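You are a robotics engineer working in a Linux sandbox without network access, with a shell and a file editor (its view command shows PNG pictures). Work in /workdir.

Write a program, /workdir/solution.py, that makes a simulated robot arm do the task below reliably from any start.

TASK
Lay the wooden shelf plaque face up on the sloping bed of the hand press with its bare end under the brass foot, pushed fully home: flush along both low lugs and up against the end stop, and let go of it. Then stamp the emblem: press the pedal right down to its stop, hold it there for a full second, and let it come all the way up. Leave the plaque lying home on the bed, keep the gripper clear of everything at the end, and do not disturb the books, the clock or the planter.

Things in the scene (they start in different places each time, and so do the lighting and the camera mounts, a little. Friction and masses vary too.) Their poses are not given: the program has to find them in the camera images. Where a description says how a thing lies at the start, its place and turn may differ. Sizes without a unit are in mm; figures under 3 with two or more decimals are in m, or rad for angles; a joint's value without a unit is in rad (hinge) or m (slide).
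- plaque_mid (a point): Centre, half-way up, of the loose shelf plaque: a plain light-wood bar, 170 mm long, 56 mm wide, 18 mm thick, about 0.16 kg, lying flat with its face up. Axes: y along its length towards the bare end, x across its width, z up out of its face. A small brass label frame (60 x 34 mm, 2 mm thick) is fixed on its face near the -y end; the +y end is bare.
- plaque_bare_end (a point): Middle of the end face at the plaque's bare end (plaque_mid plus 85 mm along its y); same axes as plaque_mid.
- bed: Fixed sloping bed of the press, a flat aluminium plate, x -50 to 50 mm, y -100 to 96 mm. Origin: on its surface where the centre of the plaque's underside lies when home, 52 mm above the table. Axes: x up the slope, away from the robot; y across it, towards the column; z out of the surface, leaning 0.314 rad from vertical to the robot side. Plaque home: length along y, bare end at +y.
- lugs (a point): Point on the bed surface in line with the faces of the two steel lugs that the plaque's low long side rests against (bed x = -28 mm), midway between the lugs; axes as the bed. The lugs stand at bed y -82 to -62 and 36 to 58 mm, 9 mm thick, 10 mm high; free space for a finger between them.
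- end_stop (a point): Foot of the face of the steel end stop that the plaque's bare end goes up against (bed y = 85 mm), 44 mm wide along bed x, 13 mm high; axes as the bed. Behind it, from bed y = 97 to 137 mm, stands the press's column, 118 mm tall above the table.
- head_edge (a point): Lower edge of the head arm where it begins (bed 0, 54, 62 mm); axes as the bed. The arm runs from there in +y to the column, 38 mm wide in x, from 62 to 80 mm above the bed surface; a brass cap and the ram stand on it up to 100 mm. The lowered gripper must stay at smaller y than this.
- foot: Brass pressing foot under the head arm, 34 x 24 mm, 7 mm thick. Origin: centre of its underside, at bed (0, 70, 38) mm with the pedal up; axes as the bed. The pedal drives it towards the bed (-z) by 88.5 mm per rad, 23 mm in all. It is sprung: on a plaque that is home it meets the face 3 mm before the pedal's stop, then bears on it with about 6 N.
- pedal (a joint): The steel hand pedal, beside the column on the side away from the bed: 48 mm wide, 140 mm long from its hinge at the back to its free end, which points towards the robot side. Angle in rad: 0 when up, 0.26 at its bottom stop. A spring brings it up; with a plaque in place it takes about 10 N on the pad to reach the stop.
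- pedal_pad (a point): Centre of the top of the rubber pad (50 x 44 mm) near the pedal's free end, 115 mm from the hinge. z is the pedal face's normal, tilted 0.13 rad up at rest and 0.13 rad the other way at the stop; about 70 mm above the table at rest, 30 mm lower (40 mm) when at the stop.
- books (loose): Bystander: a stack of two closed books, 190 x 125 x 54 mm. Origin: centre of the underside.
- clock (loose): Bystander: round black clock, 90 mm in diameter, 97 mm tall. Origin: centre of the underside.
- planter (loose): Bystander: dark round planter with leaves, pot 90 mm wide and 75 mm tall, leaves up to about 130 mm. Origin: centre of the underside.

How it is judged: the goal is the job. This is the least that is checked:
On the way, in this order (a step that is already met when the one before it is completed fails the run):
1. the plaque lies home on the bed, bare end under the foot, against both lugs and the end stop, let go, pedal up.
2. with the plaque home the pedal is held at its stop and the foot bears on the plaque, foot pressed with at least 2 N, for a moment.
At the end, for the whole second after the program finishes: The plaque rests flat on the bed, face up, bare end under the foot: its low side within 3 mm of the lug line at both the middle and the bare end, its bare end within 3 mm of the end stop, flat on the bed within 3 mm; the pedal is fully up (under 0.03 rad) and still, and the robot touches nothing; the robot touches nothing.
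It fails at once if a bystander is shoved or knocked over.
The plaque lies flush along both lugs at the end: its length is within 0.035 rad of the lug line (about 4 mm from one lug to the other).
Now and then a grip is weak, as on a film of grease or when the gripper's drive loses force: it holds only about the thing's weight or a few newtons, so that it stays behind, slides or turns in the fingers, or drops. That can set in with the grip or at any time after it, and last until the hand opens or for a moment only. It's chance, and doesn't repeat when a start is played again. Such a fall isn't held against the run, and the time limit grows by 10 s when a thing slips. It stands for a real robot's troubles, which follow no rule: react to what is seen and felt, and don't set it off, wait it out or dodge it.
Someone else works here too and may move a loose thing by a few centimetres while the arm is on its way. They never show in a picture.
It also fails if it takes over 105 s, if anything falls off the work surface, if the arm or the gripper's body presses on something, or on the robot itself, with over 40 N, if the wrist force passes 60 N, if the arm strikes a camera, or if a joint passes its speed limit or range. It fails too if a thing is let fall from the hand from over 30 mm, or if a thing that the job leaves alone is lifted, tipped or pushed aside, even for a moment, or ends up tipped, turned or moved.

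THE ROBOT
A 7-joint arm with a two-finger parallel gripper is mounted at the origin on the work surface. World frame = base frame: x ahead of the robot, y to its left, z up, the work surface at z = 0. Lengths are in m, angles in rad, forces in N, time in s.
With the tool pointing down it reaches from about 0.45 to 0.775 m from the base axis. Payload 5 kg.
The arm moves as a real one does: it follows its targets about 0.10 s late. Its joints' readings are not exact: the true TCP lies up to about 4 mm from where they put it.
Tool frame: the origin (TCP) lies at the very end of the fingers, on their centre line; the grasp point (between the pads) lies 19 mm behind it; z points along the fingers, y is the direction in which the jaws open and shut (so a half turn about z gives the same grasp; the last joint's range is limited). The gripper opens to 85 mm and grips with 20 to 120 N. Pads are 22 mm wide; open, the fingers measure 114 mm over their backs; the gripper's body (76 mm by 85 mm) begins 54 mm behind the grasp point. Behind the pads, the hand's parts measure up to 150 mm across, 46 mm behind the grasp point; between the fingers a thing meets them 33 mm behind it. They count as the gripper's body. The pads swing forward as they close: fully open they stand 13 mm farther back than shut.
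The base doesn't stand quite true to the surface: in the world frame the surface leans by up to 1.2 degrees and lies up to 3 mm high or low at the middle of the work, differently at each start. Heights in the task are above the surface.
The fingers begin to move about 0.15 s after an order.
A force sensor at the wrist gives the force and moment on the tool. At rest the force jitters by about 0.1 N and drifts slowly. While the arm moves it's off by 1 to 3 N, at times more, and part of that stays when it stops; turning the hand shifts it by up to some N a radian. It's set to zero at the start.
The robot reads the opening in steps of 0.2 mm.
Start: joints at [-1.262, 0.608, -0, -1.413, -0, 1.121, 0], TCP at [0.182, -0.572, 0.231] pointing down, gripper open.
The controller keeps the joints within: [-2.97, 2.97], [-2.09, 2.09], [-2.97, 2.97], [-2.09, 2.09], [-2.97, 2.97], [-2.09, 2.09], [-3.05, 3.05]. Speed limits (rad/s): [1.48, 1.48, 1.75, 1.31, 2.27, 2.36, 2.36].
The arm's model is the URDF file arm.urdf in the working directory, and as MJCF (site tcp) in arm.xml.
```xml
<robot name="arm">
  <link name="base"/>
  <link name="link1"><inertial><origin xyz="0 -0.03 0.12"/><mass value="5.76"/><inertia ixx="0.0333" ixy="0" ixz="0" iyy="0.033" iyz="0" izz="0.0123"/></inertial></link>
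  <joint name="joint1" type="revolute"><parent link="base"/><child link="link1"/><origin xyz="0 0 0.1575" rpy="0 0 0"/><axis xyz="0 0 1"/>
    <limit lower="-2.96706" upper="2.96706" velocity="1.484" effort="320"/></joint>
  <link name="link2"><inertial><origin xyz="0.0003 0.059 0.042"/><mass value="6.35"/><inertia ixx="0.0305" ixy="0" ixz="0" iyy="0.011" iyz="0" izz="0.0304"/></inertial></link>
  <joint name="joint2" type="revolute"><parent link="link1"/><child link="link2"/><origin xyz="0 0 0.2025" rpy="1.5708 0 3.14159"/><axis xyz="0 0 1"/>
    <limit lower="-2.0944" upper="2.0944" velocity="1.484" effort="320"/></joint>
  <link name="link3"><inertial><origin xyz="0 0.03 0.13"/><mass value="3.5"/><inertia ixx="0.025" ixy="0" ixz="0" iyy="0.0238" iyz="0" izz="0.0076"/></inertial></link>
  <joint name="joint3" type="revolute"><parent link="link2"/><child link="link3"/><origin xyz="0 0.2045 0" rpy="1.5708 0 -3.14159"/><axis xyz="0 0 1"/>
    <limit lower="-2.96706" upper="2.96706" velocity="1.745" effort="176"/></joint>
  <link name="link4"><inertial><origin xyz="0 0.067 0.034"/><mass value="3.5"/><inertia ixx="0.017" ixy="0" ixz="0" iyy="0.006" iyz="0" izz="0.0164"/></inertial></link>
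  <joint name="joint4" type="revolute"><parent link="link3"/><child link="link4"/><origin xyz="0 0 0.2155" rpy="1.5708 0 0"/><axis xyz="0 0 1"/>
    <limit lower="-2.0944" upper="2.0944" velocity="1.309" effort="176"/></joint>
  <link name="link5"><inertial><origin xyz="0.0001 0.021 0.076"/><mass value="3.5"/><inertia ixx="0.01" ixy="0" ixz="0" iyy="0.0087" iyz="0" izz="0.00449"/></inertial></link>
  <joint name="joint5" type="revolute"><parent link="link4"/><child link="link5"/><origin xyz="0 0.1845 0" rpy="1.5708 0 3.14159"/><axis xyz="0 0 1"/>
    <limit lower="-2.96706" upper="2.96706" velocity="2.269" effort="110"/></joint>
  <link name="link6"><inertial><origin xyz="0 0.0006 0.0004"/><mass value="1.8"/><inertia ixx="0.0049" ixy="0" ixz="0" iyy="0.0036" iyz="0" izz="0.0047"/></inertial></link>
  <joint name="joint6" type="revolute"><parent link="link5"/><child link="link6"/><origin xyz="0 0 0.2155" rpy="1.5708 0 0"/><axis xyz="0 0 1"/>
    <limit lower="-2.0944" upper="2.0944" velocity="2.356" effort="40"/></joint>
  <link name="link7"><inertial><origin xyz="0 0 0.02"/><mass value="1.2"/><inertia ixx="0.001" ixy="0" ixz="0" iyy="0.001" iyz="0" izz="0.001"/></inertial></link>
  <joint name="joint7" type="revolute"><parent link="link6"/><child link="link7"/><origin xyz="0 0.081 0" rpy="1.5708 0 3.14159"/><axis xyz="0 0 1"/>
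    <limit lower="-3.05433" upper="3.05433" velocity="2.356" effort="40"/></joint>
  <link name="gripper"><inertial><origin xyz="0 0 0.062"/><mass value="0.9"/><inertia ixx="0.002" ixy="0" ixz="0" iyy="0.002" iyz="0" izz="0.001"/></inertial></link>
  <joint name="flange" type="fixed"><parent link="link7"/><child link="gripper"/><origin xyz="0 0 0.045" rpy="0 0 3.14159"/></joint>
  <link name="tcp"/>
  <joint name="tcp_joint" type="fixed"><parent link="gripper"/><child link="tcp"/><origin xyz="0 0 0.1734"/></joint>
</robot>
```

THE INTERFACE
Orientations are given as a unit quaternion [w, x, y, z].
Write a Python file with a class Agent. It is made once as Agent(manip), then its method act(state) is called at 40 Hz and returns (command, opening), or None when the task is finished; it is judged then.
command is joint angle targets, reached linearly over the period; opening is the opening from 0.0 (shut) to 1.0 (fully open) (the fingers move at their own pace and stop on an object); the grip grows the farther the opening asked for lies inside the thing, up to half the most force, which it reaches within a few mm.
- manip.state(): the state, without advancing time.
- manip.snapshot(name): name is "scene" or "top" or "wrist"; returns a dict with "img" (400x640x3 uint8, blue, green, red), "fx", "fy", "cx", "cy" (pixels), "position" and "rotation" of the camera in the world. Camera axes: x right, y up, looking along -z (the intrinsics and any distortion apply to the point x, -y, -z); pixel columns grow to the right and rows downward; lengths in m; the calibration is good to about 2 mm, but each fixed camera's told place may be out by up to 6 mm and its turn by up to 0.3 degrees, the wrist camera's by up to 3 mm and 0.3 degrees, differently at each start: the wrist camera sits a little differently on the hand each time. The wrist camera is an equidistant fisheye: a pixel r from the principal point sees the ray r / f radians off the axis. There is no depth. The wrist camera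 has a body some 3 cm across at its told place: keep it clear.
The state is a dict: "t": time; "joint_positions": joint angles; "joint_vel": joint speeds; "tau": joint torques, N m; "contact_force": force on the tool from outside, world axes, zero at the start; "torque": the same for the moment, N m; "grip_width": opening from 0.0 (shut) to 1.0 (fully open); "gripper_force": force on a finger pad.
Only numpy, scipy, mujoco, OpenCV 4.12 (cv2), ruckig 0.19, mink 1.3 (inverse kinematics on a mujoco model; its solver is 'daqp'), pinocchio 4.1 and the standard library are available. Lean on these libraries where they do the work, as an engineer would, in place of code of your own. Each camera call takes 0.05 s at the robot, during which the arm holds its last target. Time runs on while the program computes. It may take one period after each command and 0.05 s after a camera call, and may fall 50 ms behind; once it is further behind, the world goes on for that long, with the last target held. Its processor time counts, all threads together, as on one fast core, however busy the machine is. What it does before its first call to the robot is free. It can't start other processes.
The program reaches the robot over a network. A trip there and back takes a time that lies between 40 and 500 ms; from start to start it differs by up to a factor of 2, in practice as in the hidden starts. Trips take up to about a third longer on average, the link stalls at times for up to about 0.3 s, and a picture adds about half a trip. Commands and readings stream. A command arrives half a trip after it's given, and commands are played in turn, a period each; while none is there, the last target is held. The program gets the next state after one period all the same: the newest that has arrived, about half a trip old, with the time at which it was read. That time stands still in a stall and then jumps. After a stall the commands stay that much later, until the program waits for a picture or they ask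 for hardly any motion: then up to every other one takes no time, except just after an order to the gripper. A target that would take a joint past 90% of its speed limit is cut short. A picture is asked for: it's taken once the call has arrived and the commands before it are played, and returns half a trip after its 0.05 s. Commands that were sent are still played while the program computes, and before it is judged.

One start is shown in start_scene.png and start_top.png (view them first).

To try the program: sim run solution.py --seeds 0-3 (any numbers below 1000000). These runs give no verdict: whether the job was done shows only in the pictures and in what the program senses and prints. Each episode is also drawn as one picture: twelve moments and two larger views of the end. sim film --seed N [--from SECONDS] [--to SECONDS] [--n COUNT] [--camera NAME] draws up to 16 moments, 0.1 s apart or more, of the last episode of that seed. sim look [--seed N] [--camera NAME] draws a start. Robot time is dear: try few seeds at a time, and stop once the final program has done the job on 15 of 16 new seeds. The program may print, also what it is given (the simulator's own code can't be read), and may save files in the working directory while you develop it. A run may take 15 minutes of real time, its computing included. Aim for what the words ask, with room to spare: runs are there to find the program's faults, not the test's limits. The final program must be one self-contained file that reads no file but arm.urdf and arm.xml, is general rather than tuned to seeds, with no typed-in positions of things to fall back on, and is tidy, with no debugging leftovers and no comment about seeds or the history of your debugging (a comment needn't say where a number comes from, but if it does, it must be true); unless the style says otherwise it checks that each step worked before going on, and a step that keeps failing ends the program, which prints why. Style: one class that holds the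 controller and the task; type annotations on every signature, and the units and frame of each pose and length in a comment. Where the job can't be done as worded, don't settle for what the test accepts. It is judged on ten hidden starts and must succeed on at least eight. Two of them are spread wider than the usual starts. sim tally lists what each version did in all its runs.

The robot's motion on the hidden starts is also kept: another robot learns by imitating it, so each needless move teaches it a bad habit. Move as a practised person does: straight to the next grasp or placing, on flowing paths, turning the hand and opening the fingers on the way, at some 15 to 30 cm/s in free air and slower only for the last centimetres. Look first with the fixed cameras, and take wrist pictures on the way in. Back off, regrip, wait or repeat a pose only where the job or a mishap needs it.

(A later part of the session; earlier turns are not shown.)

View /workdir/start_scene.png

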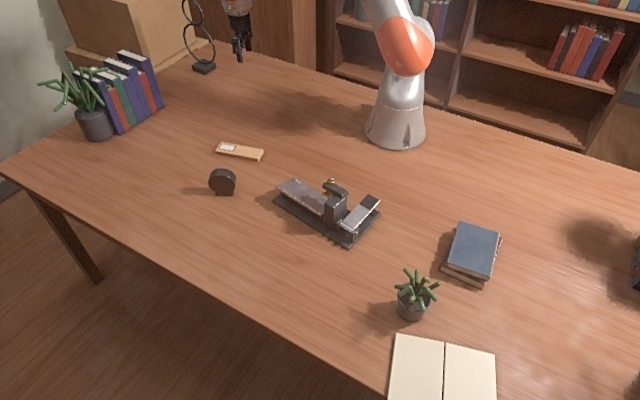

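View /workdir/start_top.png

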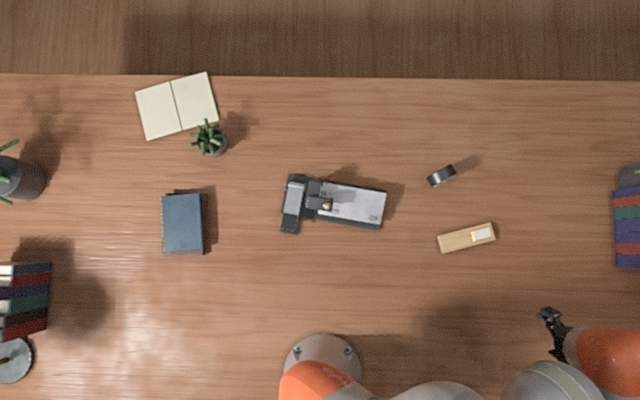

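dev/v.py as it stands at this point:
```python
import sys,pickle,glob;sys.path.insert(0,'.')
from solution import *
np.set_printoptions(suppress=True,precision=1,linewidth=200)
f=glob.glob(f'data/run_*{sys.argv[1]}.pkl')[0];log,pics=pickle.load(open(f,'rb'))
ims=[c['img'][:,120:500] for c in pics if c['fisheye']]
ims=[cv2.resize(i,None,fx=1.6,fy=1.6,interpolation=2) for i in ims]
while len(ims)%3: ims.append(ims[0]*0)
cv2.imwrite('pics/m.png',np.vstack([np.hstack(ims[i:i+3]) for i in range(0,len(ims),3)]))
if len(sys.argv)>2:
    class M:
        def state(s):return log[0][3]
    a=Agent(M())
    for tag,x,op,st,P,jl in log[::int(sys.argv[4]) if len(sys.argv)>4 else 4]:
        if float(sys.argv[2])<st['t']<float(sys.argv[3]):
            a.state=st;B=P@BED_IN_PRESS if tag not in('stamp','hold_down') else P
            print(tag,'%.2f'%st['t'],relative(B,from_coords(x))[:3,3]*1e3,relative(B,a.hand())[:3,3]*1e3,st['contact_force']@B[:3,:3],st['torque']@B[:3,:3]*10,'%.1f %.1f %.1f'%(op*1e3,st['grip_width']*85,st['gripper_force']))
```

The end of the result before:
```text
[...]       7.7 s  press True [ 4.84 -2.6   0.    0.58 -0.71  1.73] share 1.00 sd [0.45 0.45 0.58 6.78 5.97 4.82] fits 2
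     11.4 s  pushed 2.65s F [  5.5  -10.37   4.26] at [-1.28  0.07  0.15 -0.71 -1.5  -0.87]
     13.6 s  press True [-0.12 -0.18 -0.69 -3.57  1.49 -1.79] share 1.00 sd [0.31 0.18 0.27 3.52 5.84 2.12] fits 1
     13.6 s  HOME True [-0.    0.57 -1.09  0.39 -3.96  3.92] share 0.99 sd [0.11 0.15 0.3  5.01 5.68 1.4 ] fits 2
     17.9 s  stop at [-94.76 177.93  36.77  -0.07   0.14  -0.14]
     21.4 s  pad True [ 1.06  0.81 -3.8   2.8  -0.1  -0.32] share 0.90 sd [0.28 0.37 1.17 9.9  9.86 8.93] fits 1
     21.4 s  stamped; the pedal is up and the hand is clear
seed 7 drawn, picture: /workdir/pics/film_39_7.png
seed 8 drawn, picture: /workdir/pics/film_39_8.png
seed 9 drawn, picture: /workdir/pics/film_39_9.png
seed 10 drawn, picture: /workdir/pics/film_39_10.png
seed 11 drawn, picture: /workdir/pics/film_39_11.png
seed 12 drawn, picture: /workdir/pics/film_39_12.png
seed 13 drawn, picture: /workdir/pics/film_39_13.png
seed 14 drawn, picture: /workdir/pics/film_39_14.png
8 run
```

```bash
cd /workdir; python dev/v.py 256343557 7.2 10.8 4 | cut -c1-150; python dev/v.py 884557772 14 16.5 4 | cut -c1-150
```

```text
place 7.25 [  3.6 -55.5  18.4] [ -0.8 -64.8  33.8] [-0.1 -0.5 -1. ] [ 2.3  2.4 -0.7] 54.8 55.1 20.3
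place 7.35 [  3.7 -49.8  17.2] [ -0.6 -64.4  32.9] [ 0.  -0.3 -0.5] [ 2.   2.7 -0.7] 54.8 55.1 20.3
place 7.44 [  3.7 -43.9  16.4] [  0.5 -62.7  29.6] [-0.5 -0.8 -0.8] [ 2.2  2.7 -0.7] 54.8 55.1 20.3
place 7.54 [  3.4 -38.   14.5] [  2.  -59.9  24.2] [-0.7 -0.6 -0.8] [ 2.4  2.9 -0.9] 54.8 55.1 20.3
place 7.65 [  3.1 -31.2  11.7] [  3.2 -56.2  19.4] [-0.2 -0.4 -2.2] [ 2.2  3.  -0.7] 54.8 55.1 20.3
place 7.77 [  2.8 -26.    9.5] [  3.6 -50.7  17.4] [-0.1 -0.7 -1.3] [ 2.2  3.  -0.8] 54.8 55.1 20.3
place 7.86 [  2.7 -24.7   9. ] [  3.6 -46.   16.7] [ 0.1 -0.3 -0.8] [ 2.3  3.  -0.7] 54.8 55.1 20.3
push_home 7.96 [  2.2 -24.2   8.8] [  3.5 -40.2  15.2] [-0.1 -0.8 -0.6] [ 2.3  3.3 -0.8] 54.8 55.1 20.3
push_home 8.07 [  1.6 -23.6   8.6] [  3.2 -33.2  12.5] [-0.7 -0.1 -0.8] [ 2.6  3.4 -0.8] 54.8 55.1 20.3
push_home 8.16 [  0.9 -23.    8.4] [  2.8 -27.9  10.3] [-0.9  0.2 -0.4] [ 3.1  3.3 -0.9] 54.8 55.1 20.5
push_home 8.25 [  0.3 -22.4   8.2] [  2.6 -25.3   9.3] [-0.4 -0.8  1.3] [ 2.9  3.2 -0.9] 54.8 55.1 20.6
push_home 8.36 [ -0.2 -21.9   9.1] [  2.3 -24.5   9. ] [ 0.9 -2.8 10.5] [-4.4 -0.9 -0.6] 54.8 55.1 21.6
push_home 8.44 [ -0.3 -21.7   9.2] [  1.9 -24.    8.9] [ 1.6 -3.1 15.3] [-7.7 -3.2 -0.4] 54.8 55.1 22.1
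push_home 8.57 [ -0.4 -21.6   9.3] [  1.2 -23.3   8.7] [ 1.5 -3.2 16.6] [-9.  -3.9 -0.3] 54.8 55.1 22.4
push_home 8.67 [ -0.5 -21.6   9.4] [  0.6 -22.7   8.7] [ 0.9 -2.2  8.2] [-2.7 -0.4 -0.6] 54.8 55.1 21.5
push_home 8.75 [ -0.7 -21.5   9.4] [ -0.  -22.2   9. ] [ 0.6 -3.7  0.7] [-3.6  1.2 -1.1] 54.8 55.1 20.7
push_home 8.85 [ -0.8 -21.5   9.4] [ -0.3 -22.2   9.2] [ 1.  -5.3  0.3] [-6.9  0.5 -0.8] 54.8 55.1 20.7
push_home 8.93 [ -0.9 -21.4   9.4] [ -0.5 -22.1   9.3] [ 1.2 -6.   0.3] [-8.1  0.2 -0.8] 54.8 55.1 20.6
push_home 9.04 [ -1.  -21.4   9.4] [ -0.6 -22.1   9.4] [ 1.3 -6.5  0.3] [-9.5 -0.  -0.6] 54.8 55.1 20.6
push_home 9.16 [ -1.1 -21.4   9.4] [ -0.8 -22.1   9.4] [ 1.4 -7.  -0.1] [-10.5  -0.3  -0.7] 54.8 55.1 20.6
push_home 9.25 [ -1.2 -21.4   9.5] [ -0.9 -22.1   9.5] [ 1.4 -7.2 -0. ] [-11.   -0.4  -0.6] 54.8 55.1 20.6
push_home 9.29 [ -1.3 -21.4   9.5] [ -0.9 -22.1   9.5] [ 1.3 -7.3 -0. ] [-11.1  -0.4  -0.6] 54.8 55.1 20.6
push_home 9.43 [ -1.4 -21.4   9.5] [ -1.1 -22.1   9.5] [ 1.4 -7.6 -0.1] [-11.7  -0.5  -0.6] 54.8 55.1 20.6
push_home 9.57 [ -1.6 -21.4   9.5] [ -1.2 -22.1   9.5] [ 1.5 -8.   0.1] [-12.6  -0.8  -0.5] 54.8 55.1 20.6
push_home 9.67 [ -1.7 -21.3   9.5] [ -1.3 -22.1   9.5] [ 1.5 -8.1  0.2] [-12.9  -0.8  -0.5] 54.8 55.1 20.6
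push_home 9.75 [ -1.8 -21.3   9.5] [ -1.4 -22.1   9.5] [ 1.6 -8.2  0.2] [-13.   -0.8  -0.4] 54.8 55.1 20.6
push_home 9.84 [ -1.9 -21.3   9.5] [ -1.5 -22.1   9.5] [ 2.2 -8.6 -0. ] [-13.6  -2.4   0.1] 54.8 55.1 20.6
push_home 9.97 [ -1.9 -21.4   9.6] [ -1.5 -22.1   9.6] [ 3.3 -8.9 -0.2] [-14.3  -4.5   0.9] 54.8 55.1 20.6
release 10.07 [ -2.  -21.4   9.6] [ -1.6 -22.1   9.6] [ 4.5 -9.4 -0.5] [-15.   -7.4   1.7] 72.0 55.1 20.6
release 10.15 [ -2.  -21.4   9.6] [ -1.6 -22.1   9.6] [ 5.5 -9.8 -0.9] [-15.6 -10.    2.3] 72.0 55.1 20.7
release 10.25 [ -2.  -21.4   9.6] [ -1.6 -22.1   9.6] [ 6.4 -9.8 -1.1] [-16.  -12.    2.8] 72.0 55.1 20.7
release 10.36 [ -2.  -21.4   9.6] [ -1.6 -22.1   9.7] [  7.  -10.   -1.3] [-16.1 -13.2   3.1] 72.0 55.1 20.7
release 10.45 [ -2.  -21.4   9.6] [ -1.6 -22.    9.7] [ 1.2 -0.9  0.4] [ 2.1  2.2 -0.5] 72.0 56.6 0.0
inspect 10.52 [ -2.  -21.4   9.9] [ -1.9 -21.4   9.6] [ 0.  -0.1  0.3] [ 2.3  2.7 -0.8] 72.0 65.7 0.0
inspect 10.61 [ -1.8 -21.4  13.8] [ -2.  -21.4   9.6] [ 0.1 -0.2  0.3] [ 2.   2.7 -0.7] 72.0 71.9 0.0
inspect 10.76 [ -1.5 -21.5  23.9] [ -2.  -21.4   9.6] [ 0.  -0.4  0.1] [ 2.1  2.7 -0.6] 72.0 71.9 0.0
stamp 14.06 [-94.8 178.   40.5] [-95.  177.9  44.1] [-3.1 -0.7  3.3] [-2.1  4.9 -0.1] 0.0 -0.0 1.6
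stamp 14.19 [-94.8 178.   40.5] [-94.9 177.9  42.7] [-3.1 -1.5  6.1] [-3.2  5.5 -0.1] 0.0 -0.0 3.0
stamp 14.29 [-94.8 178.   40.2] [-94.9 177.9  42.2] [-3.2 -1.4  6.6] [-3.5  5.5 -0.2] 0.0 -0.0 3.2
stamp 14.40 [-94.8 178.   39.6] [-94.9 177.9  41.5] [-3.2 -1.7  7.1] [-4.   5.2 -0.2] 0.0 -0.0 3.5
stamp 14.47 [-94.8 178.   39.1] [-94.9 177.9  41.1] [-3.3 -1.8  7.4] [-4.1  5.  -0.2] 0.0 -0.0 3.6
stamp 14.58 [-94.8 178.   38.7] [-94.9 177.9  40.7] [-3.  -1.9  7.7] [-4.3  4.9 -0. ] 0.0 -0.0 3.8
stamp 14.70 [-94.8 178.   38.3] [-94.9 177.9  40.3] [-3.  -1.7  8.2] [-4.6  4.7 -0.1] 0.0 -0.0 4.0
stamp 14.79 [-94.8 178.   37.8] [-94.8 177.9  39.8] [-2.6 -2.   8.7] [-4.8  4.4 -0.2] 0.0 -0.0 4.2
stamp 14.88 [-94.8 178.   37.3] [-94.8 177.9  39.3] [-2.7 -1.9  9.8] [-5.1  4.  -0.1] 0.0 -0.0 4.8
stamp 14.98 [-94.8 178.   36.9] [-94.8 177.9  38.9] [-3.1 -2.6 14.1] [-6.3  5.  -0.2] 0.0 -0.0 7.0
stamp 15.02 [-94.8 178.   36.8] [-94.8 177.9  38.8] [-3.3 -2.9 15. ] [-6.6  5.4 -0.2] 0.0 -0.0 7.4
hold_down 15.11 [-94.8 178.   36.7] [-94.7 177.9  38.5] [-3.7 -3.4 19.2] [-7.8  6.3 -0.2] 0.0 -0.0 9.5
hold_down 15.30 [-94.8 178.   36.8] [-94.6 177.9  37.7] [-5.  -4.7 29.7] [-10.6   8.6  -0.2] 0.0 -0.0 14.8
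hold_down 15.38 [-94.8 178.   36.8] [-94.6 178.   37.5] [-5.5 -4.9 31.9] [-11.3   9.3  -0.2] 0.0 -0.0 16.0
hold_down 15.49 [-94.8 178.   36.9] [-94.6 178.   37.5] [-5.6 -5.  32.9] [-11.5   9.9  -0.3] 0.0 -0.0 16.5
hold_down 15.58 [-94.8 178.   36.9] [-94.6 178.   37.4] [-5.8 -5.2 34.5] [-11.9  10.1  -0.3] 0.0 -0.0 17.2
hold_down 15.68 [-94.8 178.   37. ] [-94.5 178.   37.3] [-5.7 -5.2 34.8] [-12.1  10.4  -0.3] 0.0 -0.0 17.4
hold_down 15.79 [-94.8 178.   37.1] [-94.6 177.9  37.4] [-5.8 -5.4 34.3] [-12.1  10.5  -0.3] 0.0 -0.0 17.2
hold_down 15.88 [-94.8 178.   37.1] [-94.6 177.9  37.4] [-5.9 -5.4 33.7] [-12.1  10.6  -0.3] 0.0 -0.0 16.9
hold_down 15.99 [-94.8 178.   37.2] [-94.6 177.9  37.5] [-5.8 -5.3 32.9] [-12.   10.5  -0.2] 0.0 -0.0 16.5
hold_down 16.10 [-94.8 178.   37.2] [-94.6 177.9  37.5] [-5.8 -5.  31.8] [-11.6  10.3  -0.2] 0.0 -0.0 16.0
hold_down 16.18 [-94.8 178.   38.1] [-94.6 177.9  37.6] [-5.5 -5.  31.4] [-11.6  10.1  -0.2] 0.0 -0.0 15.7
hold_down 16.27 [-94.7 178.   41.6] [-94.6 177.9  37.6] [-5.5 -5.1 30.8] [-11.4  10.   -0.2] 0.0 -0.0 15.5
hold_down 16.36 [-94.6 178.   45.6] [-94.6 177.9  37.6] [-5.4 -4.8 30.2] [-11.3   9.8  -0.2] 0.0 -0.0 15.2
```

```bash
cd /workdir; cat > dev/fault.py <<'E'

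_B=Agent
class Agent(_B):
    fk=None;fn=0
    def act(s,st):
        r=super().act(st)
        if r is None: return r
        q,o=r
        if s.tag=='place':
            s.fn+=1
            d=np.linalg.norm(relative(s.bed(),from_coords(s.target))[:2,3]-(0,-.05))
            if s.fk is None and {'behind':s.fn>1,'mid':s.fn>32,'edge':d<.085,'bed':d<.012,'lug':d<.03,'slip':s.fn>25}.get(MODE,False): s.fk=0;s.report('FAULT '+MODE)
        if s.fk is not None:
            s.fk+=1
            if MODE=='slip':
                if s.fk<SLIPN:o=SLIPW/85
            elif s.fk<14:o=.059/.085
        return q,o
    def measure_press(s,w,k):
        first=not s.bed_seen;ok=super().measure_press(w,k)
        if MODE=='fuse' and first: s.press=pose(-.0055*s.bed()[:3,2])@s.press
        return ok
E
cat > dev/gf.sh <<'E'
cd /workdir; (cat solution.py dev/hook.py; echo "MODE='$1';SLIPW=${3:-56};SLIPN=${4:-20}"; cat dev/fault.py) > dev/f_$1.py; echo == $1; sim run dev/f_$1.py --seeds $2 | cut -c1-170
E
bash dev/gf.sh behind 20; bash dev/gf.sh mid 21; bash dev/gf.sh bed 22; bash dev/gf.sh fuse 23
```

```text
== behind
seed 20: ran (32.23 s, 0.58 s of it while the program computed)
  peaks (forces smoothed over 0.04 s; joint_speed as a share of its limit): {'wrist_N': 34.59, 'joint_speed': 0.7}; upsets: ['plaque was moved 26 mm at 2.0 s']
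  printed:
    /workdir/data/run_1799216512807646714.pkl
      0.4 s  press [526.91 122.7   -0.41] plaque [ 490.31 -334.23  958.41] clock [  12.7  -165.81 1041.59]
      3.5 s  plaque True [  4.38  30.69   4.62 -31.58  -2.96  -4.52] share 0.97 sd [0.12 0.22 0.38 5.22 5.61 1.82] fits 2
      5.2 s  FAULT behind
      6.3 s  looking for the plaque
     13.5 s  plaque True [  4.77   3.02   4.66 -35.16  -2.82  -5.31] share 0.99 sd [0.11 0.16 0.34 4.98 5.65 1.4 ] fits 1
     17.7 s  grasp True [-10.   0.] d [ 0.53  0.16  0.19 -3.17 -0.87  1.38] w 55.1 f 21 share 0.93 sd [0.1  0.1  0.16 3.18 2.89 1.73] fits 1
     17.7 s  press True [ 3.98  3.76 -1.92 -2.12 -0.79  1.87] share 1.00 sd [0.47 0.47 0.61 6.9  5.93 4.71] fits 2
     20.9 s  pushed 2.30s F [  5.51 -10.67   3.8 ] at [-1.24  0.05  0.27 -0.46 -0.24 -0.97]
     23.0 s  press True [-0.75  0.09 -0.21  2.07  0.01  1.58] share 1.00 sd [0.31 0.18 0.27 3.5  5.84 2.12] fits 1
     23.0 s  HOME True [-0.29  0.51 -0.26  1.16 -3.68  1.01] share 0.98 sd [0.11 0.16 0.3  4.91 5.66 1.34] fits 2
     27.3 s  stop at [-94.69 177.9   34.83  -0.13   0.05  -0.2 ]
     30.7 s  pad True [ -0.62   0.04   5.1  -14.43  -0.09  -0.86] share 0.83 sd [0.29 0.36 1.13 9.91 9.86 9.47] fits 1
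     30.7 s  stamped; the pedal is up and the hand is clear
seed 20 drawn, picture: /workdir/pics/film_40_20.png
1 run
== mid
seed 21: ran (25.46 s, 0.57 s of it while the program computed)
  peaks (forces smoothed over 0.04 s; joint_speed as a share of its limit): {'wrist_N': 34.49, 'joint_speed': 0.7}
  printed:
    /workdir/data/run_1799216551553216613.pkl
      0.3 s  press [ 539.7   102.41 -215.8 ] plaque [ 462.57 -201.55 -541.59] clock [ 263.15  -43.36 2541.59]
      3.3 s  plaque True [  0.71 -11.51   5.3   -6.36   3.19  -8.32] share 0.96 sd [0.1  0.12 0.26 3.05 5.32 1.19] fits 2
      5.6 s  FAULT mid
      7.0 s  looking for the plaque
      9.3 s  plaque True [  0.04 -10.5    1.73 -13.28   3.68  -0.35] share 0.92 sd [0.1  0.11 0.27 3.24 5.39 1.3 ] fits 2
     12.8 s  grasp True [-10.   0.] d [ 0.49  0.04  0.07 -2.3  -1.12  2.11] w 55.3 f 22 share 0.94 sd [0.1  0.11 0.16 3.16 2.89 1.66] fits 1
     12.8 s  press True [ -2.04 -10.06  -1.59  -3.98  -0.43   0.59] share 1.00 sd [0.38 0.45 0.51 6.45 5.98 4.12] fits 2
     15.3 s  pushed 1.52s F [ 6.87 -5.55  2.22] at [-0.37  0.13  0.73 -0.1  -0.43 -0.54]
     17.0 s  press True [-0.57 -0.17 -0.96  4.36 -0.31 -0.99] share 0.99 sd [0.32 0.19 0.28 3.68 5.87 2.27] fits 1
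     17.0 s  HOME True [ 0.88  0.71  0.19 -0.64 -3.05  4.63] share 0.98 sd [0.11 0.15 0.3  4.93 5.66 1.37] fits 2
     20.9 s  stop at [-94.86 177.96  40.06   0.03   0.34  -0.27]
     24.1 s  pad True [  2.02   0.66   2.29 -31.74   2.34  -1.59] share 1.00 sd [0.25 0.36 1.08 9.91 9.84 8.7 ] fits 1
     24.1 s  stamped; the pedal is up and the hand is clear
seed 21 drawn, picture: /workdir/pics/film_41_21.png
1 run
== bed
seed 22: ran (28.75 s, 0.39 s of it while the program computed)
  peaks (forces smoothed over 0.04 s; joint_speed as a share of its limit): {'wrist_N': 32.52, 'joint_speed': 0.49}
  printed:
    /workdir/data/run_1799216585996749767.pkl
      0.3 s  press [667.4   50.62  72.92] plaque [ 513.96 -257.09  758.41] clock [  26.98 -204.21 1441.59]
      3.6 s  plaque True [  1.37  -2.15  -1.47 -25.78   0.15  -5.46] share 1.00 sd [0.11 0.15 0.35 4.89 5.66 1.29] fits 1
      6.5 s  FAULT bed
      7.7 s  looking for the plaque
     10.1 s  plaque True [-2.19 -1.24 -1.7  29.02 -1.36 -4.31] share 1.00 sd [0.1  0.11 0.26 3.13 5.41 1.2 ] fits 1
     13.7 s  grasp True [2. 0.] d [ 0.97 -0.05  0.3  -1.56 -0.6  -0.27] w 55.3 f 23 share 0.97 sd [0.09 0.09 0.16 3.16 2.88 1.51] fits 1
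     13.7 s  press True [ 2.24  3.01 -2.8  -6.46  0.51  0.62] share 0.98 sd [0.39 0.44 0.52 6.48 5.97 4.12] fits 2
     16.4 s  pushed 1.78s F [ 4.69 -6.17  1.59] at [-0.45  0.03  1.08 -0.56 -1.11 -0.56]
     18.4 s  press True [-0.07 -0.51 -0.17 -3.01  0.99 -1.99] share 1.00 sd [0.3  0.17 0.26 3.62 5.76 2.13] fits 1
     18.4 s  HOME True [-0.01  0.09 -0.28 -1.84  0.76  2.78] share 0.99 sd [0.1  0.12 0.25 3.76 5.47 1.2 ] fits 2
     24.1 s  stop at [-94.79 177.99  40.98  -0.01   0.24  -0.08]
     27.3 s  pad True [ 2.62  3.14 -2.76  6.52  0.42  0.45] share 1.00 sd [0.24 0.35 1.08 9.89 9.82 8.18] fits 1
     27.3 s  stamped; the pedal is up and the hand is clear
seed 22 drawn, picture: /workdir/pics/film_42_22.png
1 run
== fuse
seed 23: stopped at 8.82 s: the force at the wrist passed 60 N (8.82 s, 0.49 s of it while the program computed)
  peaks (forces smoothed over 0.04 s; joint_speed as a share of its limit): {'wrist_N': 60.24, 'joint_speed': 0.62}; upsets: ['plaque was moved 27 mm at 2.1 s']
  printed:
    /workdir/data/run_1799216622059440125.pkl
      0.3 s  press [ 537.94  -43.3  -208.36] plaque [ 541.55 -347.43 -441.59] clock [ 136.08   32.51 2641.59]
      3.4 s  plaque True [ 13.44  27.87   9.05 -25.5    0.96  -0.91] share 0.96 sd [0.13 0.21 0.37 5.12 5.54 1.83] fits 2
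      7.1 s  grasp True [-22.   0.] d [ 0.72 -0.24  0.12  0.64 -0.14  2.56] w 55.1 f 21 share 0.89 sd [0.11 0.12 0.17 3.09 2.89 1.8 ] fits 1
      7.1 s  press True [ 0.65  5.72  0.94 -0.17 -0.53  1.03] share 1.00 sd [0.53 0.49 0.68 7.15 5.86 4.98] fits 2
seed 23 drawn, picture: /workdir/pics/film_43_23.png
1 run
```

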